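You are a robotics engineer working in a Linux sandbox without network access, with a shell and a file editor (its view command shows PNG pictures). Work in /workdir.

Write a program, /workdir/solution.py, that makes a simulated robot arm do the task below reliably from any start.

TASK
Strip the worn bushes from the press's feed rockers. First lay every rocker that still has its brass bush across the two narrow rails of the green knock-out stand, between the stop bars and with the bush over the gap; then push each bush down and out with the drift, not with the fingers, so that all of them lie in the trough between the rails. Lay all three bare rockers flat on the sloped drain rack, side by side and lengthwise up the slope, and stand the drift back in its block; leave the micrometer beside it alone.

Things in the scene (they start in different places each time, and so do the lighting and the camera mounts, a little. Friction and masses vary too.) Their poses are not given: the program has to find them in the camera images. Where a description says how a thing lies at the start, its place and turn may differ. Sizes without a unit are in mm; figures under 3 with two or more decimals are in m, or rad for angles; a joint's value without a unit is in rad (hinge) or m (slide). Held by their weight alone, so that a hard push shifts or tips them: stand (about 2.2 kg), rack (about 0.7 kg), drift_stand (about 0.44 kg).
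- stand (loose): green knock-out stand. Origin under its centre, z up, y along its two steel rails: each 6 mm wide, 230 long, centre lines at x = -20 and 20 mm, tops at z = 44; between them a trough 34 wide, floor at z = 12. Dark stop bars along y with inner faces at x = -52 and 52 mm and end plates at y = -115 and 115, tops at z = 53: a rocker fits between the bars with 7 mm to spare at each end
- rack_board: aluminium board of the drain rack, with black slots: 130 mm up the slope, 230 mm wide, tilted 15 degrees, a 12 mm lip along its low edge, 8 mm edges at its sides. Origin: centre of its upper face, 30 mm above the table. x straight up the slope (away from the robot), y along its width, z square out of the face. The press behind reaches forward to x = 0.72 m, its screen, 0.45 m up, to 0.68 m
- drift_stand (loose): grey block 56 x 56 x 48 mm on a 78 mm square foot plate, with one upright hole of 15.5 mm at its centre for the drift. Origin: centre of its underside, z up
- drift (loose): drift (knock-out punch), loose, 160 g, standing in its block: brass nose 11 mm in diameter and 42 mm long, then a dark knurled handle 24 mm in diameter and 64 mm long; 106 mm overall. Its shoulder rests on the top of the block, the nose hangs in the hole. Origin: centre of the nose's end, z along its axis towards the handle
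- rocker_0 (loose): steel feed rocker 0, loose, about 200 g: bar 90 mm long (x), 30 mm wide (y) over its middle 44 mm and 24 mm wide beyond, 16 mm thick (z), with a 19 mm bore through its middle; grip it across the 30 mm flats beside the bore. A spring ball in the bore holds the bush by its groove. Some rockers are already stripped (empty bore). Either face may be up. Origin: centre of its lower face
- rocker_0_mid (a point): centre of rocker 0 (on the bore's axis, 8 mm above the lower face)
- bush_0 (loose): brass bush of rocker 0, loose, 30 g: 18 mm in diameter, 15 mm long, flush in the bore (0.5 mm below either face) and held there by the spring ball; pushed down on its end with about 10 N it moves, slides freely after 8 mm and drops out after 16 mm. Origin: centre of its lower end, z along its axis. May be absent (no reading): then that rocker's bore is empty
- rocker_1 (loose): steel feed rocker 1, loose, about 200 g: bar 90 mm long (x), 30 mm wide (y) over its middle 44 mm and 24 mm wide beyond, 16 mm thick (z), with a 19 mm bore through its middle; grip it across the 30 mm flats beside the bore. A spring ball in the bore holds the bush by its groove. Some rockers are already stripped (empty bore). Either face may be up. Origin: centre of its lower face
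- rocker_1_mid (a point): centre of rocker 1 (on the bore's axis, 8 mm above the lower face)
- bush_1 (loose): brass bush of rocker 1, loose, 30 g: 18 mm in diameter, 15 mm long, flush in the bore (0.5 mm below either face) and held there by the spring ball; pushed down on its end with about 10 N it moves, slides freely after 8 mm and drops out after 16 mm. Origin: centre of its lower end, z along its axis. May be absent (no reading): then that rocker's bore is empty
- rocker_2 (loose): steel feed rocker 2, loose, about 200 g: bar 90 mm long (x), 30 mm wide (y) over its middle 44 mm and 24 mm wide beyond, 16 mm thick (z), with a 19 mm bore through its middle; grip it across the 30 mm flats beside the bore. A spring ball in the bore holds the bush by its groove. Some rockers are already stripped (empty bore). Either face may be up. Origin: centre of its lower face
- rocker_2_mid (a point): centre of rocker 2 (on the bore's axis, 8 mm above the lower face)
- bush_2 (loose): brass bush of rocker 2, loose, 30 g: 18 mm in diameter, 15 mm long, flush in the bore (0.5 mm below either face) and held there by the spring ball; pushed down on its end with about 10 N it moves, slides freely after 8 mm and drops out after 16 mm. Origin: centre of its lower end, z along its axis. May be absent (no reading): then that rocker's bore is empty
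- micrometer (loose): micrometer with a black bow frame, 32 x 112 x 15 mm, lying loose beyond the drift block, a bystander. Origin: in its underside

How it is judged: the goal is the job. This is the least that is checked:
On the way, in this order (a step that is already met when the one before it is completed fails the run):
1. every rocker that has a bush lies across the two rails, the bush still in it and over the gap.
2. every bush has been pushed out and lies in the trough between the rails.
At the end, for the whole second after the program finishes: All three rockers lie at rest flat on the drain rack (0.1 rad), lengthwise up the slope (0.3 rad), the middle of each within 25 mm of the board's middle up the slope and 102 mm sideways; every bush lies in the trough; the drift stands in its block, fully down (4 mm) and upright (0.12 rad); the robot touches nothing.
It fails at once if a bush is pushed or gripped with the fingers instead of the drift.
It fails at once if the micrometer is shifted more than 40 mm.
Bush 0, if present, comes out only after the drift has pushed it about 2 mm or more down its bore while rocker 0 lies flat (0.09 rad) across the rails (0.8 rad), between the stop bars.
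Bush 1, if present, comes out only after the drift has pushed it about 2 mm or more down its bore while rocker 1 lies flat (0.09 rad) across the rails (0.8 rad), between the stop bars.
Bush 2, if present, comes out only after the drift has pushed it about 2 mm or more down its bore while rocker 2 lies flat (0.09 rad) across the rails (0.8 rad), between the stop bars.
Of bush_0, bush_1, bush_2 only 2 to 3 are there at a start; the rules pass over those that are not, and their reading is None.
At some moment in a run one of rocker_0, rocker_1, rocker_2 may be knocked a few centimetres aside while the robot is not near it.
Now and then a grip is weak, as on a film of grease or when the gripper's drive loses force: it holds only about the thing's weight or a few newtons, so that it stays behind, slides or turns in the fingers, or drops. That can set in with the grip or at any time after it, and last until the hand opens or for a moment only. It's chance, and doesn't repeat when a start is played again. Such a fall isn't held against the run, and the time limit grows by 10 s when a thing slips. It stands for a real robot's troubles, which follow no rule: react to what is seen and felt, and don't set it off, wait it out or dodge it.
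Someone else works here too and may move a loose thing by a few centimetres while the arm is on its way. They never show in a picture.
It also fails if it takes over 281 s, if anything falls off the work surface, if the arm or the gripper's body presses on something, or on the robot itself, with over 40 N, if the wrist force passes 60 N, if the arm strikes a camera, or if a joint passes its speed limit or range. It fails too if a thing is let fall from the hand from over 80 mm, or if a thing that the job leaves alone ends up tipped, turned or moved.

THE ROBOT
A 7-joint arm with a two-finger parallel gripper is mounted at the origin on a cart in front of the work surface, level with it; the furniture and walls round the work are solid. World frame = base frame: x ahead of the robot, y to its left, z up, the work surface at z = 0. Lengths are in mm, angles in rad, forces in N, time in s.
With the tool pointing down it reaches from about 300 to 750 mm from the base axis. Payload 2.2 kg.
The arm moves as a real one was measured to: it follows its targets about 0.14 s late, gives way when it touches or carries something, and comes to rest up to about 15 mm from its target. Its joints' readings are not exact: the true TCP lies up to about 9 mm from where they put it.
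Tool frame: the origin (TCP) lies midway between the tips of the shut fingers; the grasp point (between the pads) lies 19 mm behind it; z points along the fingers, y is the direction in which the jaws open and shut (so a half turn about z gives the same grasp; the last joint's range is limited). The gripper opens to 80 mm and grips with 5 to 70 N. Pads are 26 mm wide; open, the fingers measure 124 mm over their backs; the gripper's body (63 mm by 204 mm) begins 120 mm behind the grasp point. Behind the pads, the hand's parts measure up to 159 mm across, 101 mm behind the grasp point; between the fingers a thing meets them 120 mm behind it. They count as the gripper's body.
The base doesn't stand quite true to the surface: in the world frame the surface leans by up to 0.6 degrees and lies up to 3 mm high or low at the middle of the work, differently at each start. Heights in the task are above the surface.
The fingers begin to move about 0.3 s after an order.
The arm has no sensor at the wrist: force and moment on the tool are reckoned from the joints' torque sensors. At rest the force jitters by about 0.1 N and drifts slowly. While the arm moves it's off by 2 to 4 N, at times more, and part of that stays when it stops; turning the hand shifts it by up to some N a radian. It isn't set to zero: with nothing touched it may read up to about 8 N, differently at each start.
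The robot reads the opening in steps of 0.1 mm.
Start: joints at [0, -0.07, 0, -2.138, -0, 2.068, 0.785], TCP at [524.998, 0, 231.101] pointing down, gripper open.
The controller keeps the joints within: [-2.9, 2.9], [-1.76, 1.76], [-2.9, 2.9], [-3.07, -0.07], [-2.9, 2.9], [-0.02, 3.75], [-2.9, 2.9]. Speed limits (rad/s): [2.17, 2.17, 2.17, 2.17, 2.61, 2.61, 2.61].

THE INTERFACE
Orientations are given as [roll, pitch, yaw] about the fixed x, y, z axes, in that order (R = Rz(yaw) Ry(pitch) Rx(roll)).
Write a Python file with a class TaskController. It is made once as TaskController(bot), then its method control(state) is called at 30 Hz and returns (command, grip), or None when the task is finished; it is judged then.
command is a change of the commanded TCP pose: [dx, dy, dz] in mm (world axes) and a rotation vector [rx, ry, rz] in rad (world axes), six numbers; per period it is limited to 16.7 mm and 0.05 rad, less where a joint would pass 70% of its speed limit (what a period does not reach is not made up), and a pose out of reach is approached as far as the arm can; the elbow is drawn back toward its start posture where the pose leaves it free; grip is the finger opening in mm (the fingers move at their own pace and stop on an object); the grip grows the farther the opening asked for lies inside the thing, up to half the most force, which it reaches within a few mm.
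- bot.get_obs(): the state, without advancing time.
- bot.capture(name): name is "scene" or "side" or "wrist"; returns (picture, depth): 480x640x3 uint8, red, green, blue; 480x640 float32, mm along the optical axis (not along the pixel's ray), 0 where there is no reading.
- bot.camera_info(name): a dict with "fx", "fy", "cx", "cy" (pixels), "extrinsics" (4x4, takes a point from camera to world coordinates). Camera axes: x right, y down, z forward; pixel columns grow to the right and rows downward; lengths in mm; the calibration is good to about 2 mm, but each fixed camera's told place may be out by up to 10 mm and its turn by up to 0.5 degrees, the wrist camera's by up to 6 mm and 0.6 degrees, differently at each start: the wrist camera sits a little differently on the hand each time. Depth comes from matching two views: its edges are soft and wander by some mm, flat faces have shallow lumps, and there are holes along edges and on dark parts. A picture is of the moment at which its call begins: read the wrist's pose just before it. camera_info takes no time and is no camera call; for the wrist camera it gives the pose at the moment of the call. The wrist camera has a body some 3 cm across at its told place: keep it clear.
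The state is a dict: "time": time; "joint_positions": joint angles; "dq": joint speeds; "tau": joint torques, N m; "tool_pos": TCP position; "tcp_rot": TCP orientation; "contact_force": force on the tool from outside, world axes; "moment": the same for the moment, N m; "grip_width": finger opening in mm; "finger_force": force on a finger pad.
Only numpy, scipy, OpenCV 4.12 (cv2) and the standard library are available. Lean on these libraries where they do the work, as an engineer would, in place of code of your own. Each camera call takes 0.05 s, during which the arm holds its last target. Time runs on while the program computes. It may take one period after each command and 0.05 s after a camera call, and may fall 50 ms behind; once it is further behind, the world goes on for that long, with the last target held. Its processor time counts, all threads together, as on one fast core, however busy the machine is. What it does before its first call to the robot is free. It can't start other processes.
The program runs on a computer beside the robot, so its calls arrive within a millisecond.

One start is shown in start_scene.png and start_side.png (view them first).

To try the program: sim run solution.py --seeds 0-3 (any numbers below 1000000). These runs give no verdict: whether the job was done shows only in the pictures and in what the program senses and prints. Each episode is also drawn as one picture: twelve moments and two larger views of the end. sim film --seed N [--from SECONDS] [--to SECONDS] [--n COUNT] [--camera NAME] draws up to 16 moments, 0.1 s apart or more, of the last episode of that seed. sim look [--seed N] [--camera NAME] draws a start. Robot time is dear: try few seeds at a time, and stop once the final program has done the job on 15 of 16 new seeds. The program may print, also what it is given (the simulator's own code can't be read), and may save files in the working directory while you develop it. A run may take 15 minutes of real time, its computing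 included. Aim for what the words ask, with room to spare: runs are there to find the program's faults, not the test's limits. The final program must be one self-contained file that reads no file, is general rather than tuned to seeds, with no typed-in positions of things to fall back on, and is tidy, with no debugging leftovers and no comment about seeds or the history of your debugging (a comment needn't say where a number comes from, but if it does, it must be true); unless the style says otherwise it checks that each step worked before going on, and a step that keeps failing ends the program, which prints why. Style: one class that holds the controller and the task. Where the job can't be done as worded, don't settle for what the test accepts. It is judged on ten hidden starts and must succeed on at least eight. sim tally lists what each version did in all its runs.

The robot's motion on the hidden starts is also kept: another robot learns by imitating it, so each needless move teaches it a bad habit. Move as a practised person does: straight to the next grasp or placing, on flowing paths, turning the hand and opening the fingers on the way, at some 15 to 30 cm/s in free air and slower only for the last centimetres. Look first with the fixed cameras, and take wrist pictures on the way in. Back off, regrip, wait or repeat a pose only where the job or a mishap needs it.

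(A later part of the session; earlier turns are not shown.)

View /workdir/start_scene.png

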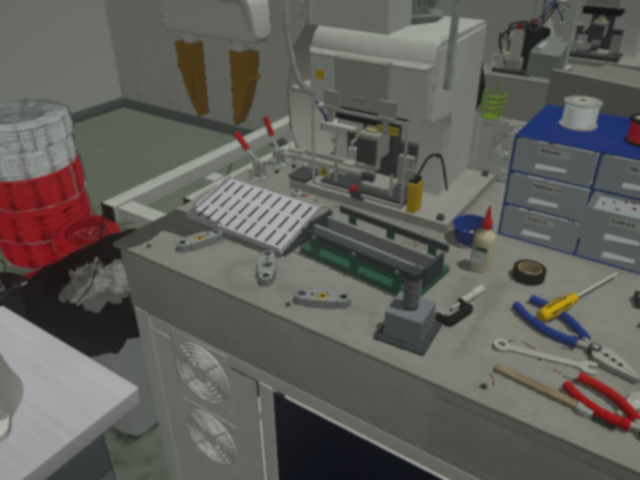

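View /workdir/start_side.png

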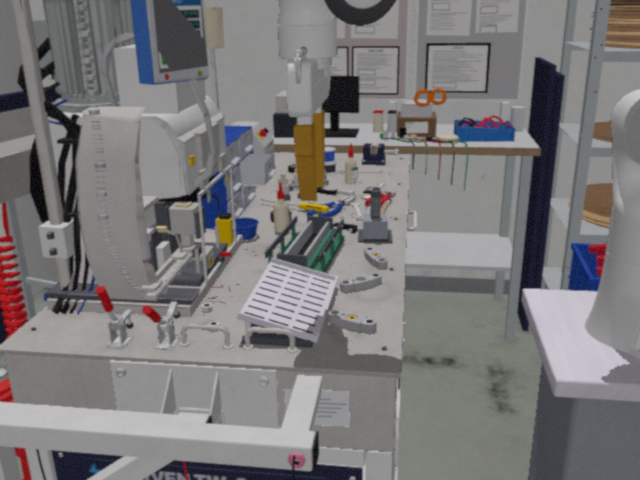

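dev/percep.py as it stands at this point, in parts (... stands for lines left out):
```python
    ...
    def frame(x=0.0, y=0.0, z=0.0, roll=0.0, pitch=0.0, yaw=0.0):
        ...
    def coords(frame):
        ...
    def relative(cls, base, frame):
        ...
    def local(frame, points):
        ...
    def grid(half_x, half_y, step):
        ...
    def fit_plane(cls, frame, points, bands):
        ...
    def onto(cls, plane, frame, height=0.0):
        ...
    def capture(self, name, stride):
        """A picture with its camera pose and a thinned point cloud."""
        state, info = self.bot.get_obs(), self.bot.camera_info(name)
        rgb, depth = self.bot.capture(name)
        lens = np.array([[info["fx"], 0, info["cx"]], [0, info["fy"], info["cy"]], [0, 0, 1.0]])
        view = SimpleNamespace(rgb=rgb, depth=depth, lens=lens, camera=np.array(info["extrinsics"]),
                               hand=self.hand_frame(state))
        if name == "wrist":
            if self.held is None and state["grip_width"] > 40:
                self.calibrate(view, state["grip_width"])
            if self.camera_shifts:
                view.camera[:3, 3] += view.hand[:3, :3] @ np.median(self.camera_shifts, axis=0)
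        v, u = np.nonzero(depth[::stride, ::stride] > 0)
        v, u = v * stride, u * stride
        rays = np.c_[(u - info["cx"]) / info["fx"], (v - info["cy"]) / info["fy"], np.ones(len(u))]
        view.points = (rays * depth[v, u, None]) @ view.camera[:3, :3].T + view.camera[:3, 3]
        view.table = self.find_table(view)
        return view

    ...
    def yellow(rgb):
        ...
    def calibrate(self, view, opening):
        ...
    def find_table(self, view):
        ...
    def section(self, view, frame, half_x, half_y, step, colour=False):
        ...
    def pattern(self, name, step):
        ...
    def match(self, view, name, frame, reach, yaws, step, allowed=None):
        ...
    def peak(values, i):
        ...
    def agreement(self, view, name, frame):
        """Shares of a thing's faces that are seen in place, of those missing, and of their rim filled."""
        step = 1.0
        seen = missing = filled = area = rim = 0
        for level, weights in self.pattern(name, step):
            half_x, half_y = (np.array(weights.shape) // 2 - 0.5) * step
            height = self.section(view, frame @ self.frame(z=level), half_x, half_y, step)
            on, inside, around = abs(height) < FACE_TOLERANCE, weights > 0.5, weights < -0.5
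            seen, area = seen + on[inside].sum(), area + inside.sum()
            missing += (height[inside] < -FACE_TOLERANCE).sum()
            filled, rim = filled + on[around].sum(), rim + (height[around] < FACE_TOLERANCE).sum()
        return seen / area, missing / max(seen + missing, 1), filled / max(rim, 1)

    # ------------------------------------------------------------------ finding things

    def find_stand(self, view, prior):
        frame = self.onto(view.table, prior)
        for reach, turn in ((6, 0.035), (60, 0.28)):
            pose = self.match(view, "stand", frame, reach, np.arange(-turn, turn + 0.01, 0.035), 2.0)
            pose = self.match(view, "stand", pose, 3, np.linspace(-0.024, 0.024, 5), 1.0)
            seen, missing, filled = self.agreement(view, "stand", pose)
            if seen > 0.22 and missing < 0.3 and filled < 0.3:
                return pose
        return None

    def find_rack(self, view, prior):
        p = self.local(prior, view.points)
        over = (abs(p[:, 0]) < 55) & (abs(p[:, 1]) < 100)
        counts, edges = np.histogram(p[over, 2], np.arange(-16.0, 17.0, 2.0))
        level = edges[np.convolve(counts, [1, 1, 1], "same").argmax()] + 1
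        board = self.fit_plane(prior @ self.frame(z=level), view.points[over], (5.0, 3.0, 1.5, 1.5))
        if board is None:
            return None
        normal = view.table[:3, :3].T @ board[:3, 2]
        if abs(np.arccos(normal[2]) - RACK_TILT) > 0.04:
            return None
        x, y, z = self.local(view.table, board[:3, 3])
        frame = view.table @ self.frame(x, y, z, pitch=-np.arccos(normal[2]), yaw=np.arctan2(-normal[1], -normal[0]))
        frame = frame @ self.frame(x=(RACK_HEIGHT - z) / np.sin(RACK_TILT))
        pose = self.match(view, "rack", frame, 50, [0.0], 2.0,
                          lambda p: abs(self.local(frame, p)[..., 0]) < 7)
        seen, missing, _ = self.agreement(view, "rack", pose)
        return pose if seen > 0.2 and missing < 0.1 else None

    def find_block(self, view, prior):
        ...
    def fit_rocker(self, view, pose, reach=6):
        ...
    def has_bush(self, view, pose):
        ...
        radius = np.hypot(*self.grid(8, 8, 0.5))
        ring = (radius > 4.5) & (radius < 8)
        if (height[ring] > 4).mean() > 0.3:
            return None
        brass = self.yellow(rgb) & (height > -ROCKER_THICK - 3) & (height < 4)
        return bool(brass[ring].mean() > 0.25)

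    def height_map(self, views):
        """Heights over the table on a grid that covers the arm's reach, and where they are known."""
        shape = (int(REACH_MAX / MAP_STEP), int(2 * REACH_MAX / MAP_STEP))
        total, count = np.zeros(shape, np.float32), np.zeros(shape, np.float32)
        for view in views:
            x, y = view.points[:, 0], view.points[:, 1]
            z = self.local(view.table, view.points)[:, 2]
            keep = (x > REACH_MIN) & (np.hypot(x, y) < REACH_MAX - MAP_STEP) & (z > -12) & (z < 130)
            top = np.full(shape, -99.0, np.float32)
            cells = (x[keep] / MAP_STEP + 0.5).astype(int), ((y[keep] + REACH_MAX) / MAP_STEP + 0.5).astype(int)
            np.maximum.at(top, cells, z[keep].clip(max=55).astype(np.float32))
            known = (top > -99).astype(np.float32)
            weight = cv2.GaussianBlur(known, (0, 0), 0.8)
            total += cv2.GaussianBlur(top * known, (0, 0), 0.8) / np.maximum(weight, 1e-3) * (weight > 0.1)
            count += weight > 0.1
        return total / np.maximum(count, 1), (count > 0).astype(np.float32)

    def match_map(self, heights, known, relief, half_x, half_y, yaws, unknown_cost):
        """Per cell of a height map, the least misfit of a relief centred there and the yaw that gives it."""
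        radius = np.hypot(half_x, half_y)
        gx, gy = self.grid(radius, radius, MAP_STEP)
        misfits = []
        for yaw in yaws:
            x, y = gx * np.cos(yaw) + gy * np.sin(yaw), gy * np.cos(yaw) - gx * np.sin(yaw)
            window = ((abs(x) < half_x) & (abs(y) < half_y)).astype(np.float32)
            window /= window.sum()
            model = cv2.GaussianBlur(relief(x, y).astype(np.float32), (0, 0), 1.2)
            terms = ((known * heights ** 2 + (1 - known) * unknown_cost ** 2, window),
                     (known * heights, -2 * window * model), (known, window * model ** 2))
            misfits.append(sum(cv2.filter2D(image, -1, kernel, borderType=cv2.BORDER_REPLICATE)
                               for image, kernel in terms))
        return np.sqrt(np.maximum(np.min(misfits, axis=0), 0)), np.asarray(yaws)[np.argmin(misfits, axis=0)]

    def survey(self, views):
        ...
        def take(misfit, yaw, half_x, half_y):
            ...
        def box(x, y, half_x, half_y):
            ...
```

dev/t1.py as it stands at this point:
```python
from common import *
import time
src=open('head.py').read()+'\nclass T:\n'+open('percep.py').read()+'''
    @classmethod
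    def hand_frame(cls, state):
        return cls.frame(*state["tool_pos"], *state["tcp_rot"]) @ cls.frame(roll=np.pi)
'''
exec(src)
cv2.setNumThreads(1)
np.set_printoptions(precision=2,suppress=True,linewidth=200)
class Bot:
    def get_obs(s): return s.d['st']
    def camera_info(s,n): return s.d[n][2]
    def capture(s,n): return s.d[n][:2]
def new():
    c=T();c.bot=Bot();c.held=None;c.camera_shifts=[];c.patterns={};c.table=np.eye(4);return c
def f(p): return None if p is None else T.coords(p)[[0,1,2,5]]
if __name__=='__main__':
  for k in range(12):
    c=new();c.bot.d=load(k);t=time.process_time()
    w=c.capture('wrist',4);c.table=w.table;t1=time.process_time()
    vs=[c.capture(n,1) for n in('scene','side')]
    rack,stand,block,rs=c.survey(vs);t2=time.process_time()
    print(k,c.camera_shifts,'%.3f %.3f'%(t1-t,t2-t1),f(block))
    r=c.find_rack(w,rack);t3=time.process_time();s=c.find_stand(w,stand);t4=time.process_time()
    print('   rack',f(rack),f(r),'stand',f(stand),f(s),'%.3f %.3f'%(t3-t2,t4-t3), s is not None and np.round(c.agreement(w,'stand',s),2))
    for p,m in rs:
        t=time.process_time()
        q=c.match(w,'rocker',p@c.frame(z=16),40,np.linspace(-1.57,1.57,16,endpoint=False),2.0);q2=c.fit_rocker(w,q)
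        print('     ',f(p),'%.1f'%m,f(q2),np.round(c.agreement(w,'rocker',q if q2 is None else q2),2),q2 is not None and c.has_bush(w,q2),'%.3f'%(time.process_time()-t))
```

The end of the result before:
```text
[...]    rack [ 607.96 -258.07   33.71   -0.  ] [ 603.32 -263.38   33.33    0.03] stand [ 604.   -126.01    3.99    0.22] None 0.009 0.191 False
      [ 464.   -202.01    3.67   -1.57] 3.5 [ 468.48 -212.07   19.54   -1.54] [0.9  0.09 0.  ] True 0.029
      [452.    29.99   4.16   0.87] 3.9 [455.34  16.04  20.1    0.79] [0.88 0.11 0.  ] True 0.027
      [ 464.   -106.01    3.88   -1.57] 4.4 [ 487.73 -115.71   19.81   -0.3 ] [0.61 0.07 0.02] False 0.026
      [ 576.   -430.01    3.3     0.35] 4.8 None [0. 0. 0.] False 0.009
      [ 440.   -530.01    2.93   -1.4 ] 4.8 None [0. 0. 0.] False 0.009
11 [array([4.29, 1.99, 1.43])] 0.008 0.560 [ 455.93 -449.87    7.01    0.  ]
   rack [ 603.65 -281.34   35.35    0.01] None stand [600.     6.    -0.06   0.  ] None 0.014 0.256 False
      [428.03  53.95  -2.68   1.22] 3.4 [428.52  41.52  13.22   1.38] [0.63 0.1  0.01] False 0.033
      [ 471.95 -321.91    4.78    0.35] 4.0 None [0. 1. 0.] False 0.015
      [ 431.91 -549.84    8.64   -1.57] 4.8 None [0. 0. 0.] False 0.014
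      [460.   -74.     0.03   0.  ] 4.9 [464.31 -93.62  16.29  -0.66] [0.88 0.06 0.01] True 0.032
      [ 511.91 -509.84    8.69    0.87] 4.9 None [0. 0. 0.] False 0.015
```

```bash
cd /workdir/dev; cat > t2.py <<'E'
from t1 import *
rows=[]
for k in range(12):
    c=new();c.bot.d=load(k)
    vs=[c.capture(n,1) for n in('scene','side')];o=[]
    for v in ([vs[0]],[vs[1]],vs):
        H,K=c.height_map(v);o.append(cv2.resize(zc(np.where(K>0,H,-99),-4,18)[90:145,35:235][::-1,::-1],None,fx=3,fy=3,interpolation=cv2.INTER_NEAREST))
    rows.append(np.hstack(o))
save('data/v.png',np.vstack(rows))
import cProfile,pstats
c=new();c.bot.d=load(3);w=c.capture('wrist',4);P=c.frame(612,10,0);c.find_stand(w,P)
cProfile.run('s=c.find_stand(w,P)','/tmp/p');pstats.Stats('/tmp/p').sort_stats('tottime').print_stats(8)
p=c.match(w,'stand',c.onto(w.table,P),50,np.arange(-.28,.29,.035),2.);print(f(p),c.agreement(w,'stand',p))
E
OPENBLAS_NUM_THREADS=1 python3 t2.py
```

View /workdir/data/v.png

```text
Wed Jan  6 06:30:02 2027    /tmp/p

         3530 function calls in 0.236 seconds

   Ordered by: internal time
   List reduced from 94 to 8 due to restriction <8>

   ncalls  tottime  percall  cumtime  percall filename:lineno(function)
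       60    0.122    0.002    0.122    0.002 {matchTemplate}
       64    0.037    0.001    0.037    0.001 {warpPerspective}
       64    0.028    0.000    0.084    0.001 <string>:150(section)
        4    0.015    0.004    0.227    0.057 <string>:183(match)
      103    0.006    0.000    0.007    0.000 <string>:41(frame)
      256    0.002    0.000    0.002    0.000 {method 'astype' of 'numpy.ndarray' objects}


[604.28 -18.42   1.98  -0.04] (np.float64(0.6722316145393068), np.float64(0.3113227971422386), np.float64(0.011579818031430935))
```

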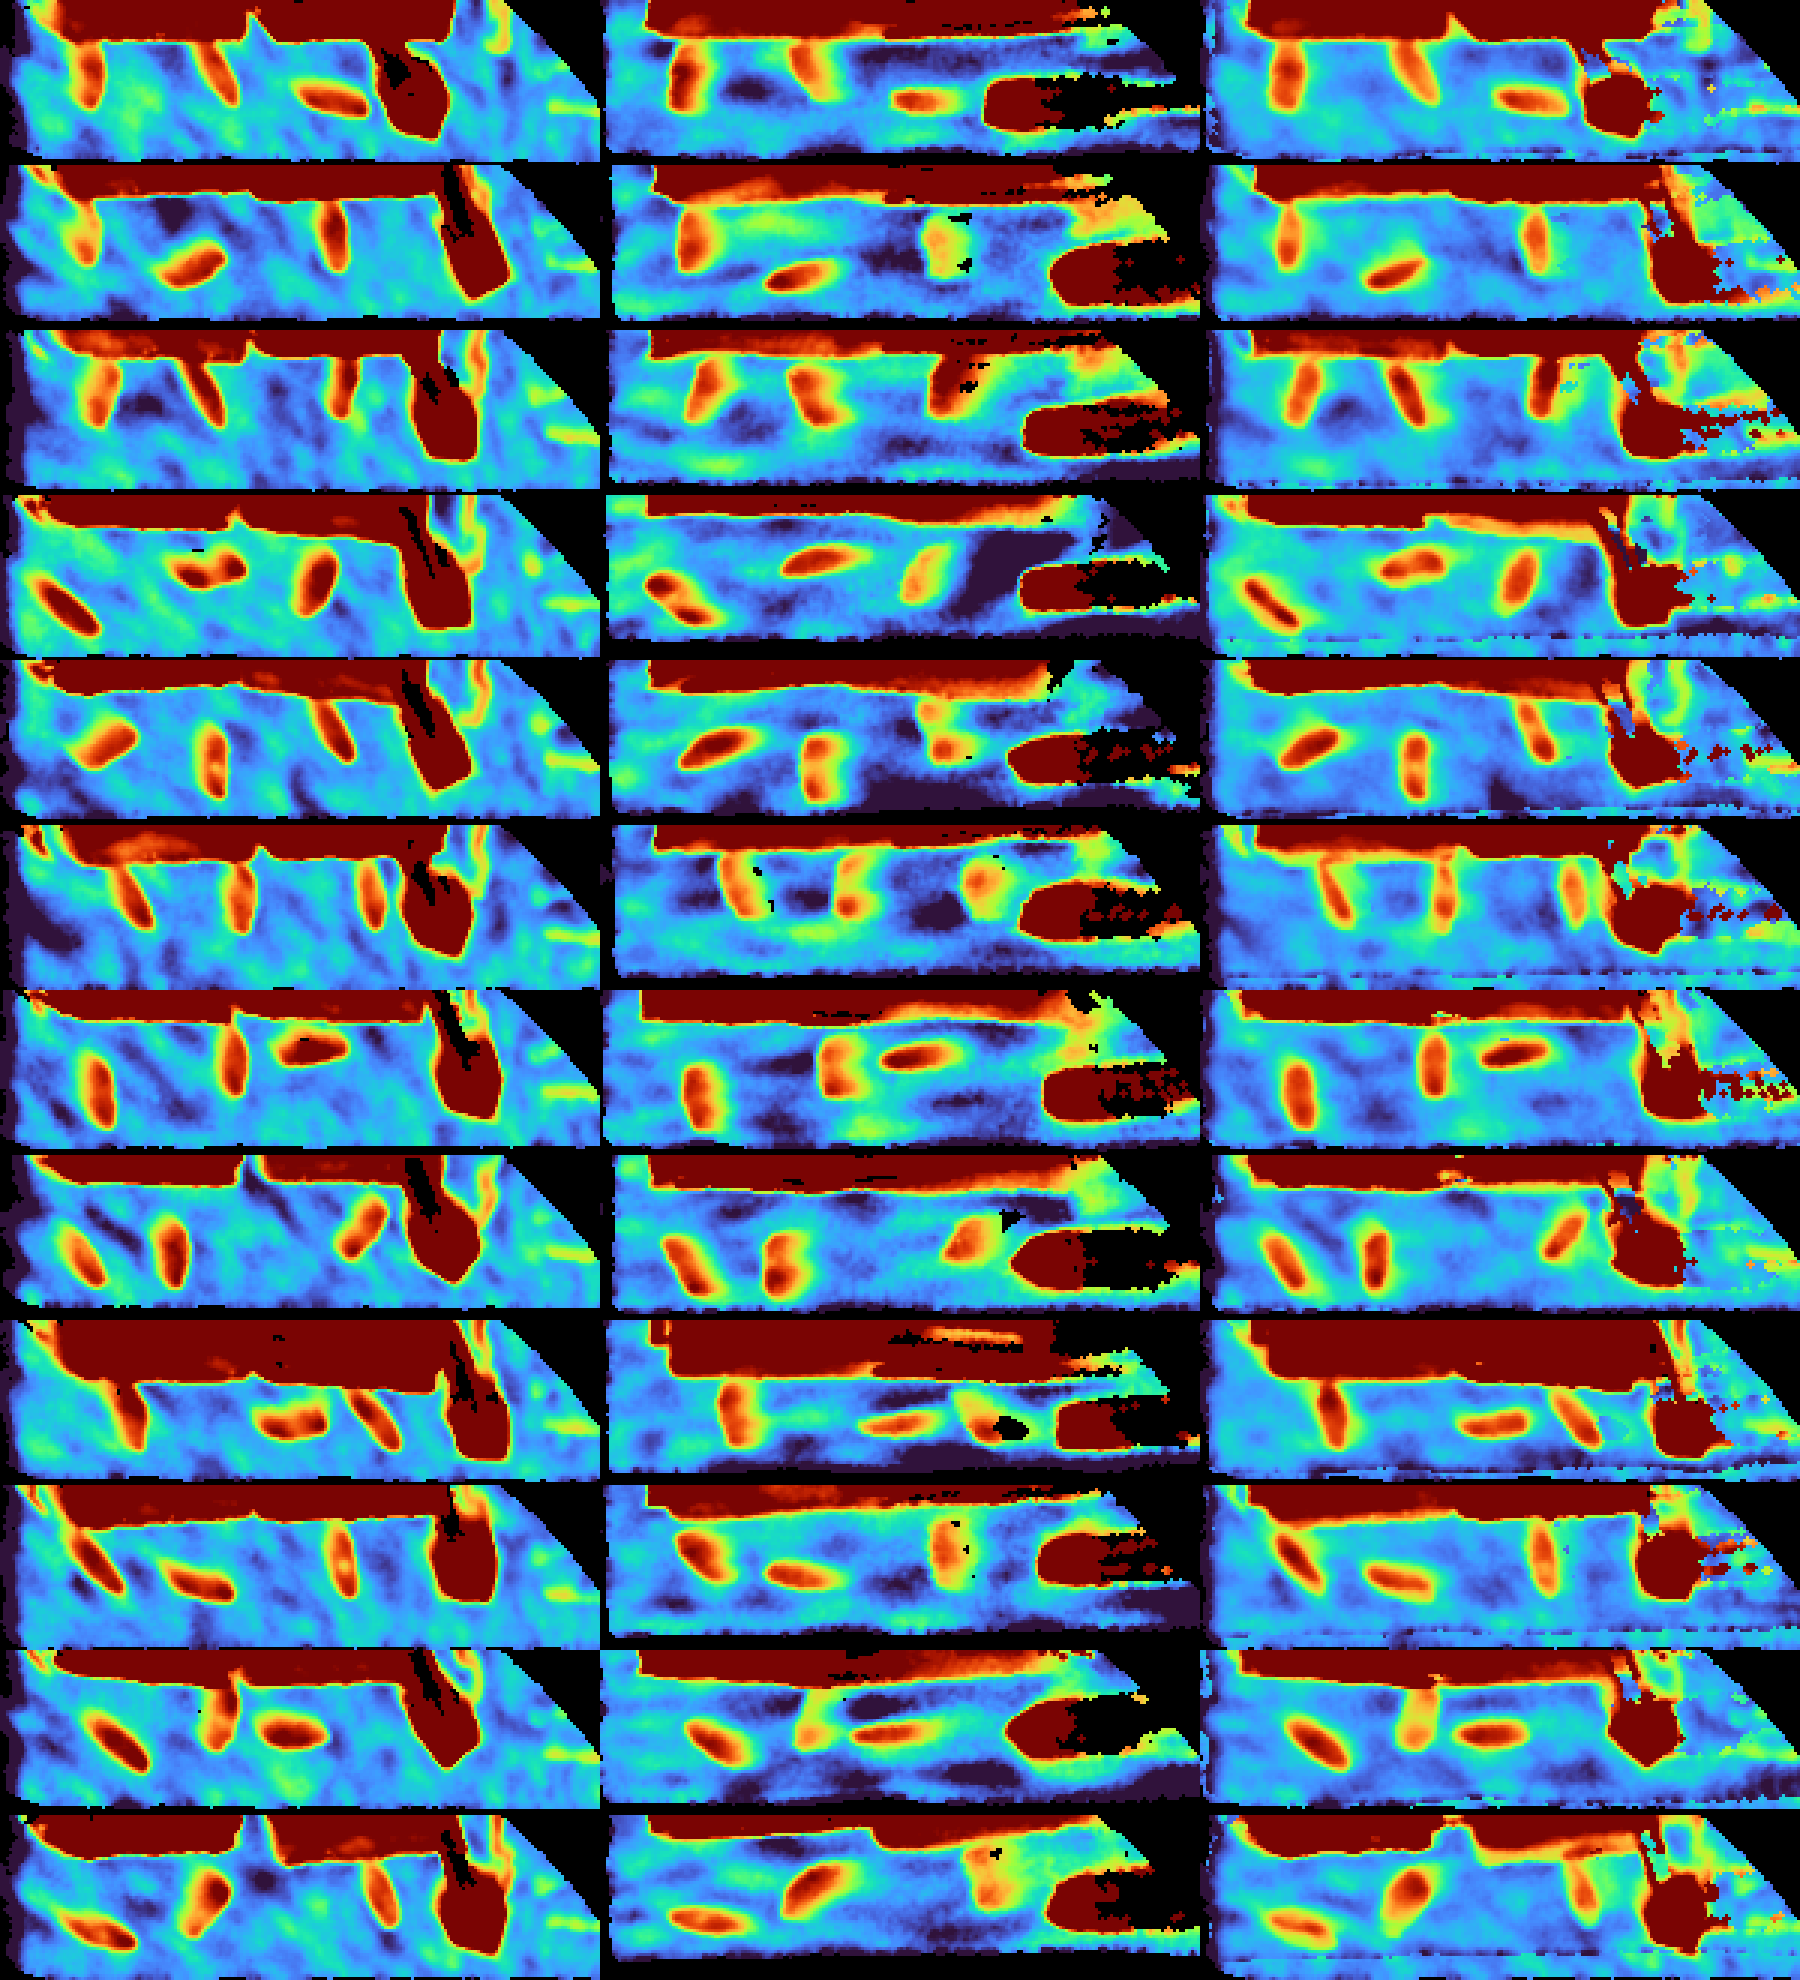

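```bash
cd /workdir/dev; python3 - <<'E'
s=open('percep.py').read()
a=s.index('    def match_map');
s=s[:a]+'''    def turned_grids(self, radius, yaws):
        x, y = self.grid(radius, radius, MAP_STEP)
        return [(x * np.cos(yaw) + y * np.sin(yaw), y * np.cos(yaw) - x * np.sin(yaw)) for yaw in yaws]

    def survey(self):
        """Rough poses from the fixed cameras: rack, stand, block, and what may be rockers, best first."""
        views = [self.capture(name, 1) for name in ("scene", "side")]
        heights, known = self.height_map(views)
        i, j, n, m = cv2.boundingRect(known.T.astype(np.uint8))
        heights, known = heights[i:i + n, j:j + m], known[i:i + n, j:j + m]
        cells = np.stack([*(np.mgrid[i:i + n, j:j + m] * MAP_STEP), 0 * heights], axis=-1) - [0, REACH_MAX, 0]
        free = np.ones(heights.shape, bool)

        def box(x, y, half_x, half_y):
            return ((abs(x) < half_x) & (abs(y) < half_y)).astype(np.float32)

        def mean(image, window, factor=1.0):
            return cv2.filter2D(image, -1, window * factor / window.sum(), borderType=cv2.BORDER_REPLICATE)

        def take(scores, yaws, half_x, half_y):
            k, *cell = np.unravel_index(np.where(free, scores, -np.inf).argmax(), np.shape(scores))
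            pose = self.onto(self.table, self.frame(*cells[tuple(cell)], yaw=yaws[k]))
            p = self.local(pose, cells)
            free[box(p[..., 0], p[..., 1], half_x, half_y) > 0] = False
            return pose

        def fixture(half_x, half_y, height, slope, yaws):
            usable, scores = known * free, []
            for x, y in self.turned_grids(np.hypot(half_x + 16, half_y + 4), yaws):
                window = box(x, y, half_x + 16, half_y + 4)
                relief = cv2.GaussianBlur(box(x, y, half_x, half_y) * (height + slope * x), (0, 0), 1.2)
                scores.append(2 * mean(usable * heights, window, relief) - mean(usable, window, relief ** 2)
                              - mean(usable * heights ** 2 + (1 - usable) * (height / 2) ** 2, window))
            return take(scores, yaws, half_x + 6, half_y + 6)

        slight = np.linspace(-0.21, 0.21, 5)
        rack = fixture(66, 118, RACK_HEIGHT, np.tan(RACK_TILT), slight)
        stand = fixture(58, 121, 36.0, 0.0, slight)
        block = fixture(33, 33, BLOCK_TOP, 0.0, [0.0])
        tall = cv2.dilate((heights > 24).astype(np.uint8), np.ones((3, 3), np.uint8))
        low = heights.clip(0, ROCKER_THICK)
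        yaws = np.linspace(-np.pi / 2, np.pi / 2, 14, endpoint=False)
        ridges = [mean(low * free * (1 - tall), box(x, y, 40, 10))
                  - 0.4 * np.maximum(mean(low, box(x, y - 30, 34, 6)), mean(low, box(x, y + 30, 34, 6)))
                  for x, y in self.turned_grids(50, yaws)]
        rockers = [take(ridges, yaws, 70, 36) @ self.frame(z=ROCKER_THICK) for _ in range(5)]
        return rack @ self.frame(z=RACK_HEIGHT, pitch=-RACK_TILT), stand, block, rockers

'''
a=s.index('    def find_stand');b=s.index('    def find_rack')
s=s[:a]+'''    def find_stand(self, view, prior):
        start = self.onto(view.table, prior)
        for wide in (False, True):
            if wide:
                start = self.match(view, "stand", start, 66, np.linspace(-0.27, 0.27, 13), 3.0)
            pose = self.match(view, "stand", start, 7, np.linspace(-0.026, 0.026, 3), 1.5)
            seen, missing, filled = self.agreement(view, "stand", pose)
            change = abs(self.relative(start, pose))
            if seen > 0.25 and missing < 0.3 and filled < 0.3 and (wide or change[:2].max() < 6 and change[5] < 0.025):
                return pose
        return None

'''+s[b:]
s=s.replace('''        step = 1.0
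        seen = missing''','''        step = 1.5
        seen = missing''').replace('''            on, inside, around = abs(height) < FACE_TOLERANCE, weights > 0.5, weights < -0.5
''','''            on, around = abs(height) < FACE_TOLERANCE, weights < -0.5
            inside = cv2.erode(weights, np.ones((3, 3), np.uint8)) > -0.2
            inside &= weights > 0.5
''')
open('percep.py','w').write(s)
s=open('t1.py').read()
s=s.replace("    vs=[c.capture(n,1) for n in('scene','side')]\n","").replace('c.survey(vs)','c.survey()').replace('for p,m in rs','for p in rs[:4]').replace("'%.1f'%m,","").replace("p@c.frame(z=16),40","p,40")
open('t1.py','w').write(s)
E
OPENBLAS_NUM_THREADS=1 python3 t1.py
```

```text
0 [array([ 3.17,  1.23, -1.87])] 0.021 0.608 [ 435.99 -370.02    2.51   -0.  ]
   rack [599.8  -30.25  35.82  -0.  ] [597.68 -21.62  35.74   0.01] stand [ 583.98 -266.03    4.06   -0.21] None 0.014 0.101 False
      [ 443.89 -250.14   19.4    -1.57] [ 448.13 -257.32   19.22   -1.75] [0.65 0.   0.  ] True 0.036
      [471.88  69.85  21.82  -0.  ] [480.2   63.4   21.52  -0.1 ] [0.66 0.   0.05] True 0.025
      [ 479.89 -102.15   20.65    0.45] [ 485.55 -103.61   20.6     0.46] [0.67 0.01 0.04] True 0.027
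      [707.87 101.83  23.35   0.45] None [0. 0. 0.] False 0.012
1 [array([ 2.29, -4.33, -1.27])] 0.014 0.499 [ 436.02 -453.97    6.04   -0.  ]
   rack [608.11  -5.84  33.27   0.11] [602.9  -25.33  32.93   0.05] stand [ 596.01 -257.98    4.56   -0.  ] None 0.013 0.090 False
      [432.06 -69.9   20.15  -1.12] [439.05 -82.58  20.16  -1.11] [0.63 0.   0.01] True 0.031
      [ 476.07 -261.9    20.96   -0.  ] [ 479.01 -264.83   20.69    0.1 ] [0.82 0.02 0.03] True 0.027
      [ 404.07 -533.89   22.53   -1.57] None [0. 0. 0.] False 0.013
      [480.06  70.1   19.3   -0.  ] [484.74  63.02  19.2   -0.07] [0.81 0.01 0.02] True 0.029
2 [array([-0.43, -0.15, -2.28])] 0.013 0.710 [ 444.01 -414.     -0.46   -0.  ]
   rack [619.5  -14.03  32.57  -0.11] [614.31 -31.46  32.09  -0.06] stand [ 607.97 -258.      2.19   -0.11] None 0.020 0.123 False
      [491.75 -90.01  16.55   0.45] [494.78 -97.03  16.23   0.41] [0.79 0.02 0.  ] True 0.032
      [ 499.75 -274.01   16.51   -0.  ] None [0.21 0.1  0.  ] False 0.011
      [491.74  53.99  16.67  -0.22] [499.82  42.46  16.85  -0.27] [0.97 0.02 0.  ] True 0.027
      [743.68  81.98  20.56  -0.  ] None [0. 0. 0.] False 0.011
3 [array([4.45, 1.04, 0.58])] 0.013 0.502 [ 447.98 -405.99    2.13    0.  ]
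   rack [ 607.68 -269.86   33.1    -0.1 ] [ 596.66 -277.03   32.96   -0.1 ] stand [611.98  10.01   1.93   0.  ] [604.28 -18.72   1.98  -0.04] 0.012 0.121 [0.9  0.09 0.01]
      [431.85  94.07  15.81   0.9 ] None [0.39 0.01 0.02] False 0.040
      [483.83 -97.93  17.15  -1.35] [ 481.78 -110.33   17.09   -1.39] [0.96 0.01 0.01] True 0.035
      [ 463.83 -233.92   17.54   -0.45] [ 465.61 -252.18   17.59   -0.47] [0.88 0.01 0.04] True 0.037
      [743.81  10.08  19.22  -0.22] None [0. 0. 0.] False 0.018
4 [array([-4.32,  1.48,  2.04])] 0.018 0.446 [ 447.99 -402.      0.8    -0.  ]
   rack [ 603.74 -270.04   32.23   -0.11] [ 596.17 -271.63   31.98   -0.11] stand [599.98   2.     2.56   0.1 ] [603.6  -22.86   2.56   0.05] 0.009 0.086 [0.87 0.12 0.01]
      [459.86  41.98  17.49  -1.12] [465.61  33.97  17.44  -1.1 ] [0.85 0.   0.01] True 0.027
      [ 431.86 -102.02   17.07   -0.  ] None [0.41 0.01 0.01] False 0.011
      [ 479.86 -262.02   17.25    0.45] None [0.53 0.01 0.04] False 0.025
      [719.84  89.97  19.65  -1.57] None [0. 0. 0.] False 0.011
5 [array([-1.58, -0.27,  3.87])] 0.012 0.441 [ 456.   -405.96    5.59   -0.  ]
   rack [612.02 -17.77  32.76   0.11] [609.21 -38.87  32.71   0.05] stand [ 608.   -257.97    4.47   -0.1 ] None 0.010 0.072 False
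      [ 484.01 -137.86   19.68   -0.  ] [ 491.99 -143.71   19.51   -0.07] [0.76 0.01 0.01] True 0.025
      [480.01   6.13  18.66   0.45] [494.82   5.    18.67   0.42] [0.97 0.02 0.02] True 0.030
      [ 484.01 -309.85   20.9    -0.  ] None [0. 0. 0.] False 0.013
      [716.01  86.13  17.97   1.12] None [0. 0. 0.] False 0.011
6 [array([ 0.03,  1.48, -4.85])] 0.012 0.406 [ 444.01 -441.99    3.98   -0.  ]
   rack [ 612.07 -261.94   33.31    0.  ] [ 607.22 -269.1    33.1    -0.03] stand [600.01  10.     2.88  -0.11] [599.77 -19.35   2.93  -0.02] 0.011 0.096 [0.92 0.07 0.01]
      [ 492.04 -229.97   19.52   -1.35] [ 496.92 -243.49   19.37   -1.41] [0.69 0.   0.  ] True 0.024
      [436.04  54.03  19.15  -0.  ] [439.5   39.77  19.25   0.13] [0.99 0.01 0.  ] True 0.022
      [ 476.04 -125.97   19.37   -0.  ] [ 482.44 -138.76   19.38    0.04] [0.68 0.   0.  ] True 0.020
      [ 520.04 -449.97   19.83    0.45] None [0. 0. 0.] False 0.009
7 [array([ 1.15, -2.11, -2.11])] 0.010 0.393 [ 443.99 -413.93    5.56    0.  ]
   rack [ 607.91 -281.56   34.3     0.  ] [ 604.   -287.87   33.94    0.01] stand [592.    -1.99   0.69  -0.1 ] [596.46 -18.29   0.91  -0.01] 0.009 0.077 [0.9  0.1  0.01]
      [435.96 -45.79  16.84   0.  ] [439.34 -52.86  16.85  -0.05] [0.95 0.02 0.  ] True 0.028
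      [435.96  74.2   15.31   0.45] None [0.55 0.01 0.01] False 0.023
      [ 467.95 -297.74   20.14   -0.67] None [0.   0.   0.04] False 0.010
      [731.96  98.2   15.79   0.  ] None [0. 0. 0.] False 0.010
8 [array([ 0.15, -1.72, -1.82])] 0.011 0.528 [ 435.97 -458.      4.38    0.  ]
   rack [571.77  -1.98  34.99   0.11] [568.33 -37.7   34.9    0.01] stand [ 551.97 -302.      5.04   -0.11] None 0.024 0.147 False
      [ 439.87 -205.99   20.26   -1.57] [ 442.51 -212.8    20.12   -1.48] [0.61 0.   0.03] True 0.044
      [455.87  10.01  20.23   0.22] [451.7   -4.25  20.38   0.16] [0.95 0.01 0.02] True 0.033
      [ 439.87 -317.99   20.32    0.67] None [0.39 0.28 0.35] False 0.054
      [691.86 102.01  21.71   0.45] None [0. 0. 0.] False 0.015
9 [array([-0.75,  2.23, -2.63])] 0.014 0.600 [ 471.97 -437.96    3.31    0.  ]
   rack [607.78  -5.65  29.16   0.11] [607.45 -35.88  29.42   0.09] stand [ 595.98 -289.97    2.47    0.  ] None 0.020 0.152 False
      [451.89 -77.82  14.85   1.35] [454.08 -89.48  14.96   1.33] [0.66 0.01 0.01] True 0.042
      [471.9   54.16  13.42   0.67] [483.03  41.06  13.69   0.67] [0.98 0.01 0.  ] True 0.035
      [ 475.87 -273.79   17.38    0.22] None [0. 0. 0.] False 0.019
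      [707.89 102.18  14.62   0.67] None [0. 0. 0.] False 0.019
10 [array([ 3.18, -4.17,  2.75])] 0.014 0.569 [ 472.   -410.01    3.23   -0.  ]
   rack [ 607.96 -262.07   33.7    -0.  ] [ 603.11 -263.59   33.3     0.03] stand [600.    13.99   4.29  -0.11] [599.09 -18.53   4.22  -0.08] 0.013 0.119 [0.91 0.08 0.02]
      [451.98  25.96  20.15   0.9 ] [455.31  15.93  20.08   0.79] [0.95 0.04 0.  ] True 0.034
      [ 463.98 -202.04   19.67   -1.57] [ 468.48 -212.07   19.54   -1.54] [0.98 0.01 0.  ] True 0.028
      [ 483.98 -106.04   19.9    -0.22] [ 487.48 -115.6    19.72   -0.3 ] [0.64 0.01 0.03] False 0.029
      [723.98  57.96  20.53  -1.12] None [0. 0. 0.] False 0.013
11 [array([4.29, 1.99, 1.43])] 0.014 0.567 [ 451.93 -449.87    6.97    0.  ]
   rack [ 607.65 -273.34   35.24    0.11] None stand [596.    6.   -0.1   0. ] [597.99 -19.23   0.39   0.04] 0.014 0.114 [0.84 0.16 0.02]
      [703.85 106.28  15.11   0.45] None [0. 0. 0.] False 0.015
      [471.84 -89.69  16.45  -0.67] [464.27 -93.75  16.32  -0.65] [0.93 0.01 0.02] True 0.030
      [427.87  50.25  13.4    1.35] [428.56  41.49  13.21   1.37] [0.67 0.04 0.01] False 0.028
      [ 487.79 -321.61   20.94    0.22] None [0. 0. 0.] False 0.013
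```

```bash
cd /workdir/dev; python3 - <<'E'
s=open('percep.py').read()
s=s.replace("np.hypot(half_x + 16, half_y + 4)","np.hypot(half_x + 16, half_y + 20)").replace("box(x, y, half_x + 16, half_y + 4)","box(x, y, half_x + 16, half_y + 20)")
s=s.replace("return total / np.maximum(count, 1), (count > 0).astype(np.float32)","return total / np.maximum(count, 1), count")
s=s.replace("heights, known = self.height_map(views)\n        i, j, n, m = cv2.boundingRect(known.T.astype(np.uint8))\n        heights, known = heights[i:i + n, j:j + m], known[i:i + n, j:j + m]",
"heights, cameras = self.height_map(views)\n        i, j, n, m = cv2.boundingRect(cameras.T.astype(np.uint8))\n        heights, cameras = heights[i:i + n, j:j + m], cameras[i:i + n, j:j + m]")
s=s.replace("usable, scores = known * free, []","usable, scores = cameras.clip(max=1) * free, []")
a=s.index("        low = heights.clip");b=s.index("        rockers = [take")
s=s[:a]+'''        low = heights.clip(0, ROCKER_THICK)
        crest, flank = low * free * (1 - tall) * (cameras == 2), np.where(cameras > 0, low, np.float32(ROCKER_THICK))
        yaws = np.linspace(-np.pi / 2, np.pi / 2, 14, endpoint=False)
        ridges = [mean(crest, box(x, y, 40, 10))
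                  - 0.4 * np.maximum(mean(flank, box(x, y - 30, 34, 6)), mean(flank, box(x, y + 30, 34, 6)))
                  for x, y in self.turned_grids(50, yaws)]
'''+s[b:]
open('percep.py','w').write(s)
open('percep_dbg.py','w').write(s.replace("            p = self.local(pose, cells)\n","            p = self.local(pose, cells);print('%.0f,%.0f:%.1f'%(pose[0,3],pose[1,3],np.where(free, scores, -np.inf).max()),end='  ')\n"))
E
sed 's/percep.py/percep_dbg.py/' t1.py > t1d.py;OPENBLAS_NUM_THREADS=1 python3 t1d.py | grep -v '^      '
```

```text
604,-2:-109.8  588,-238:-181.9  436,-370:-79.3  444,-250:12.9  472,70:12.8  480,-102:11.6  716,98:7.7  532,-118:7.2  0 [array([ 3.17,  1.23, -1.87])] 0.016 0.505 [ 435.99 -370.02    2.51   -0.  ]
   rack [603.8   -2.26  36.04   0.1 ] [597.65 -21.47  35.73   0.01] stand [ 587.98 -238.03    4.28   -0.21] None 0.013 0.081 False
608,-2:-102.6  592,-234:-203.0  436,-458:-109.2  432,-70:12.3  476,-262:11.1  480,70:10.7  404,-534:9.7  716,98:8.0  1 [array([ 2.29, -4.33, -1.27])] 0.014 0.442 [ 436.02 -457.97    6.05   -0.  ]
   rack [608.11  -1.84  33.25   0.  ] [602.77 -25.59  32.92   0.05] stand [ 592.01 -233.98    4.45   -0.21] None 0.013 0.080 False
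620,2:-117.8  612,-234:-196.0  444,-414:-80.2  492,-90:13.0  500,-274:12.8  492,54:11.7  520,-450:7.3  532,-114:5.4  2 [array([-0.43, -0.15, -2.28])] 0.012 0.441 [ 444.01 -414.     -0.46   -0.  ]
   rack [619.5    1.97  32.59  -0.11] [614.37 -31.5   32.11  -0.06] stand [ 611.97 -234.      2.27   -0.21] None 0.011 0.081 False
608,-270:-128.6  612,10:-158.7  448,-406:-97.4  432,94:13.0  484,-98:13.0  464,-234:11.7  744,10:9.3  736,-30:7.9  3 [array([4.45, 1.04, 0.58])] 0.011 0.445 [ 447.98 -405.99    2.13    0.  ]
   rack [ 607.68 -269.86   33.1    -0.1 ] [ 596.66 -277.03   32.96   -0.1 ] stand [611.98  10.01   1.93   0.  ] [604.28 -18.72   1.98  -0.04] 0.010 0.065 [0.9  0.09 0.01]
604,-274:-128.3  600,2:-178.1  448,-402:-108.8  460,42:13.1  432,-102:12.5  480,-262:12.4  724,94:8.9  536,-454:5.9  4 [array([-4.32,  1.48,  2.04])] 0.014 0.488 [ 447.99 -402.      0.8    -0.  ]
   rack [ 603.74 -274.04   32.23   -0.11] [ 596.13 -271.71   31.99   -0.11] stand [599.98   2.     2.56   0.1 ] [603.6  -22.86   2.56   0.05] 0.011 0.085 [0.87 0.12 0.01]
612,-10:-101.4  608,-254:-160.8  456,-406:-119.9  484,-138:11.0  480,6:11.0  484,-310:8.9  724,22:7.4  536,-454:7.3  5 [array([-1.58, -0.27,  3.87])] 0.013 0.470 [ 456.   -405.96    5.59   -0.  ]
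   rack [612.02  -9.77  32.7    0.  ] [609.28 -38.9   32.73   0.05] stand [ 608.   -253.97    4.44   -0.1 ] None 0.012 0.080 False
612,-286:-137.2  596,6:-182.9  444,-442:-104.7  492,-230:13.7  436,54:13.4  476,-126:12.5  520,-450:8.0  744,74:5.8  6 [array([ 0.03,  1.48, -4.85])] 0.012 0.463 [ 444.01 -441.99    3.98   -0.  ]
   rack [ 612.07 -285.94   33.35    0.  ] [ 607.79 -269.17   33.16   -0.03] stand [596.01   6.     2.89  -0.  ] [599.69 -19.51   2.93  -0.03] 0.011 0.089 [0.92 0.08 0.01]
608,-282:-95.8  592,-6:-156.7  444,-414:-130.3  436,-46:13.3  436,74:12.6  468,-298:11.2  692,-182:7.1  744,-30:6.7  7 [array([ 1.15, -2.11, -2.11])] 0.012 0.469 [ 443.99 -413.93    5.56    0.  ]
   rack [ 607.91 -281.56   34.3     0.  ] [ 604.   -287.87   33.94    0.01] stand [592.    -5.99   0.74   0.  ] [596.7   -5.99   0.76  -0.01] 0.012 0.023 [0.74 0.22 0.01]
572,2:-117.7  564,-226:-178.5  436,-458:-53.8  440,-206:13.5  456,10:13.4  440,-318:12.9  700,102:8.5  416,38:4.8  8 [array([ 0.15, -1.72, -1.82])] 0.011 0.476 [ 435.97 -458.      4.38    0.  ]
   rack [571.77   2.02  34.99   0.11] [568.34 -37.69  34.91   0.01] stand [ 563.97 -226.      5.08   -0.21] None 0.012 0.088 False
608,6:-103.1  612,-226:-161.6  472,-438:-89.4  452,-78:12.8  472,54:12.6  476,-274:11.5  744,-10:8.6  724,110:7.8  9 [array([-0.75,  2.23, -2.63])] 0.013 0.476 [ 471.97 -437.96    3.31    0.  ]
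   rack [607.78   6.35  29.02   0.11] [607.4  -35.94  29.44   0.09] stand [ 611.99 -225.98    1.83   -0.21] None 0.012 0.083 False
612,-266:-131.1  600,18:-188.8  472,-410:-102.5  452,26:13.9  464,-202:13.8  484,-106:9.8  724,74:7.6  744,-18:6.6  10 [array([ 3.18, -4.17,  2.75])] 0.011 0.483 [ 472.   -410.01    3.23   -0.  ]
   rack [ 611.96 -266.07   33.7     0.1 ] [ 603.4  -263.27   33.38    0.03] stand [600.    17.99   4.3   -0.11] [599.12 -18.36   4.22  -0.08] 0.011 0.092 [0.91 0.09 0.02]
608,-278:-92.2  596,-2:-116.1  452,-450:-116.8  472,-90:11.5  428,50:11.4  488,-322:10.2  704,106:9.7  744,2:8.9  11 [array([4.29, 1.99, 1.43])] 0.012 0.456 [ 451.93 -449.87    6.97    0.  ]
   rack [ 607.65 -277.34   35.31    0.11] None stand [596.    -2.     0.05   0.  ] [597.98 -19.3    0.39   0.04] 0.009 0.073 [0.84 0.16 0.02]
```

```bash
cd /workdir/dev; python3 - <<'E'
s=open('percep.py').read()
s=s.replace("np.hypot(half_x + 16, half_y + 20)","np.hypot(half_x + 16, half_y + 4)").replace("box(x, y, half_x + 16, half_y + 20)","box(x, y, half_x + 16, half_y + 4)")
s=s.replace("        view.table = self.find_table(view)\n","        view.colours = rgb[v, u]\n        view.table = self.find_table(view)\n")
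a=s.index('    def height_map');b=s.index('    def turned_grids')
s=s[:a]+'''    def height_map(self, views):
        """Grids over the arm's reach: height over the table, cameras that see the cell, green cells."""
        shape = (int(REACH_MAX / MAP_STEP), int(2 * REACH_MAX / MAP_STEP))
        total, cameras, green = np.zeros((3, *shape), np.float32)
        for view in views:
            x, y = view.points[:, 0], view.points[:, 1]
            z = self.local(view.table, view.points)[:, 2]
            keep = (x > REACH_MIN) & (np.hypot(x, y) < REACH_MAX - MAP_STEP) & (z > -12) & (z < 130)
            i, j = (x[keep] / MAP_STEP + 0.5).astype(int), ((y[keep] + REACH_MAX) / MAP_STEP + 0.5).astype(int)
            top = np.full(shape, -99.0, np.float32)
            np.maximum.at(top, (i, j), z[keep].clip(max=55).astype(np.float32))
            known = (top > -99).astype(np.float32)
            weight = cv2.GaussianBlur(known, (0, 0), 0.8)
            total += cv2.GaussianBlur(top * known, (0, 0), 0.8) / np.maximum(weight, 1e-3) * (weight > 0.1)
            cameras += weight > 0.1
            r, g, b = view.colours[keep].T
            is_green = (g > 1.35 * r + 2) & (g > 1.1 * b)
            green[i[is_green], j[is_green]] = 1
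        return total / np.maximum(cameras, 1), cameras, green

'''+s[b:]
s=s.replace("heights, cameras = self.height_map(views)\n        i, j, n, m = cv2.boundingRect(cameras.T.astype(np.uint8))\n        heights, cameras = heights[i:i + n, j:j + m], cameras[i:i + n, j:j + m]",
"maps = np.array(self.height_map(views))\n        i, j, n, m = cv2.boundingRect(maps[1].T.astype(np.uint8))\n        heights, cameras, green = maps[:, i:i + n, j:j + m]")
s=s.replace("def fixture(half_x, half_y, height, slope, yaws):","def fixture(half_x, half_y, height, slope, yaws, greenness=0.0):")
s=s.replace("(height / 2) ** 2, window))","(height / 2) ** 2, window)\n                              + greenness * mean(green, box(x, y, half_x, half_y)))")
s=s.replace('''        rack = fixture(66, 118, RACK_HEIGHT, np.tan(RACK_TILT), slight)
        stand = fixture(58, 121, 36.0, 0.0, slight)
''','''        stand = fixture(58, 121, 36.0, 0.0, slight, greenness=3000.0)
        rack = fixture(66, 118, RACK_HEIGHT, np.tan(RACK_TILT), slight)
''')
a=s.index('    def find_stand');b=s.index('    def find_rack')
s=s[:a]+'''    def find_stand(self, view, prior):
        for yaws in ([0.0], np.linspace(-0.27, 0.27, 13)):
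            start = self.match(view, "stand", self.onto(view.table, prior), 66, yaws, 3.0)
            pose = self.match(view, "stand", start, 4, np.linspace(-0.03, 0.03, 3), 1.5)
            seen, missing, filled = self.agreement(view, "stand", pose)
            settled = len(yaws) > 1 or abs(self.relative(start, pose)[5]) < 0.02
            if settled and seen > 0.25 and missing < 0.25 and filled < 0.3:
                return pose
        return None

'''+s[b:]
open('percep.py','w').write(s)
open('percep_dbg.py','w').write(s.replace("            p = self.local(pose, cells)\n","            p = self.local(pose, cells);print('%.0f,%.0f:%.1f'%(pose[0,3],pose[1,3],np.where(free, scores, -np.inf).max()),end='  ')\n"))
E
OPENBLAS_NUM_THREADS=1 python3 t1d.py | grep -v '^      '
```

```text
580,-294:817.3  600,-30:-71.2  436,-370:-64.6  444,-250:12.9  472,70:12.8  480,-102:11.6  716,98:7.7  540,134:5.9  0 [array([ 3.17,  1.23, -1.87])] 0.020 0.673 [ 435.99 -370.02    2.51   -0.  ]
   rack [599.8  -30.25  35.82  -0.  ] [597.68 -21.62  35.74   0.01] stand [ 579.98 -294.03    3.84   -0.  ] None 0.016 0.105 False
584,-274:931.5  608,-6:-59.3  436,-454:-100.0  432,-70:12.3  476,-262:11.1  480,70:10.7  404,-530:10.0  716,98:8.0  1 [array([ 2.29, -4.33, -1.27])] 0.016 0.607 [ 436.02 -453.97    6.04   -0.  ]
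   rack [608.11  -5.84  33.27   0.11] [602.9  -25.33  32.93   0.05] stand [ 584.01 -273.98    4.67   -0.  ] None 0.013 0.105 False
600,-278:803.2  620,-14:-72.7  444,-414:-58.9  492,-90:13.0  496,-274:12.5  492,54:11.7  520,-450:7.3  548,82:5.1  2 [array([-0.43, -0.15, -2.28])] 0.011 0.621 [ 444.01 -414.     -0.46   -0.  ]
   rack [619.5  -14.03  32.57  -0.11] [614.31 -31.46  32.09  -0.06] stand [ 599.97 -278.      2.05   -0.  ] None 0.017 0.102 False
596,2:999.1  608,-270:-80.0  448,-406:-83.7  432,94:13.0  484,-98:13.0  464,-234:11.7  744,10:9.3  736,-30:7.9  3 [array([4.45, 1.04, 0.58])] 0.012 0.598 [ 447.98 -405.99    2.13    0.  ]
   rack [ 607.68 -269.86   33.1    -0.1 ] [ 596.66 -277.03   32.96   -0.1 ] stand [595.98   2.01   1.81   0.  ] [604.28 -18.75   1.98  -0.04] 0.014 0.112 [0.9  0.09 0.01]
596,-10:1188.6  604,-270:-75.9  448,-402:-99.8  460,42:13.1  432,-102:12.5  480,-262:12.4  724,94:8.9  536,-454:5.9  4 [array([-4.32,  1.48,  2.04])] 0.018 0.600 [ 447.99 -402.      0.8    -0.  ]
   rack [ 603.74 -270.04   32.23   -0.11] [ 596.17 -271.63   31.98   -0.11] stand [595.98 -10.     2.52   0.1 ] [603.65 -22.88   2.56   0.05] 0.013 0.110 [0.88 0.12 0.01]
592,-286:763.1  612,-18:-58.7  456,-406:-88.7  484,-138:11.0  480,6:11.0  484,-310:8.9  724,22:7.4  536,-454:7.3  5 [array([-1.58, -0.27,  3.87])] 0.016 0.635 [ 456.   -405.96    5.59   -0.  ]
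   rack [612.02 -17.77  32.76   0.11] [609.21 -38.87  32.71   0.05] stand [ 592.   -285.97    4.67   -0.  ] None 0.016 0.117 False
592,2:988.7  612,-262:-77.5  444,-442:-91.2  492,-230:13.7  436,54:13.4  476,-126:12.5  520,-450:8.0  744,74:5.8  6 [array([ 0.03,  1.48, -4.85])] 0.018 0.619 [ 444.01 -441.99    3.98   -0.  ]
   rack [ 612.07 -261.94   33.31    0.  ] [ 607.22 -269.1    33.1    -0.03] stand [592.01   2.     2.91  -0.  ] [599.78 -19.47   2.93  -0.03] 0.012 0.114 [0.92 0.07 0.01]
596,-10:878.6  608,-282:-68.0  444,-414:-106.2  436,-46:13.3  436,74:12.6  468,-298:11.2  692,-182:7.1  744,-30:6.7  7 [array([ 1.15, -2.11, -2.11])] 0.011 0.587 [ 443.99 -413.93    5.56    0.  ]
   rack [ 607.91 -281.56   34.3     0.  ] [ 604.   -287.87   33.94    0.01] stand [596.    -9.99   0.81   0.  ] [596.56 -18.32   0.91  -0.01] 0.013 0.040 [0.91 0.09 0.01]
548,-282:788.4  572,-2:-70.5  436,-458:-49.3  440,-206:13.5  456,10:13.4  440,-318:12.9  700,102:8.5  416,38:4.8  8 [array([ 0.15, -1.72, -1.82])] 0.015 0.619 [ 435.97 -458.      4.38    0.  ]
   rack [571.77  -1.98  34.99   0.11] [568.33 -37.7   34.9    0.01] stand [ 547.97 -282.      5.01   -0.11] None 0.014 0.099 False
592,-270:821.0  608,-6:-56.6  472,-438:-82.8  452,-78:12.8  472,54:12.6  476,-274:11.5  744,-10:8.6  724,110:7.8  9 [array([-0.75,  2.23, -2.63])] 0.016 0.660 [ 471.97 -437.96    3.31    0.  ]
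   rack [607.78  -5.65  29.16   0.11] [607.45 -35.88  29.42   0.09] stand [ 591.98 -269.97    2.21    0.  ] None 0.013 0.106 False
592,-10:543.2  608,-254:-71.4  472,-410:-89.4  452,26:13.9  464,-202:13.8  480,-102:9.5  724,74:7.6  744,-18:6.6  10 [array([ 3.18, -4.17,  2.75])] 0.014 0.641 [ 472.   -410.01    3.23   -0.  ]
   rack [ 607.96 -254.07   33.72   -0.  ] [ 603.8  -263.81   33.39    0.04] stand [592.   -10.01   4.23  -0.11] None 0.013 0.120 False
584,-10:679.6  608,-274:-59.7  452,-450:-102.5  472,-90:11.5  428,50:11.4  488,-322:10.2  704,106:9.7  744,2:8.9  11 [array([4.29, 1.99, 1.43])] 0.014 0.625 [ 451.93 -449.87    6.97    0.  ]
   rack [ 607.65 -273.34   35.24    0.11] None stand [584.   -10.     0.08   0.  ] [597.98 -19.27   0.39   0.04] 0.013 0.118 [0.83 0.16 0.02]
```

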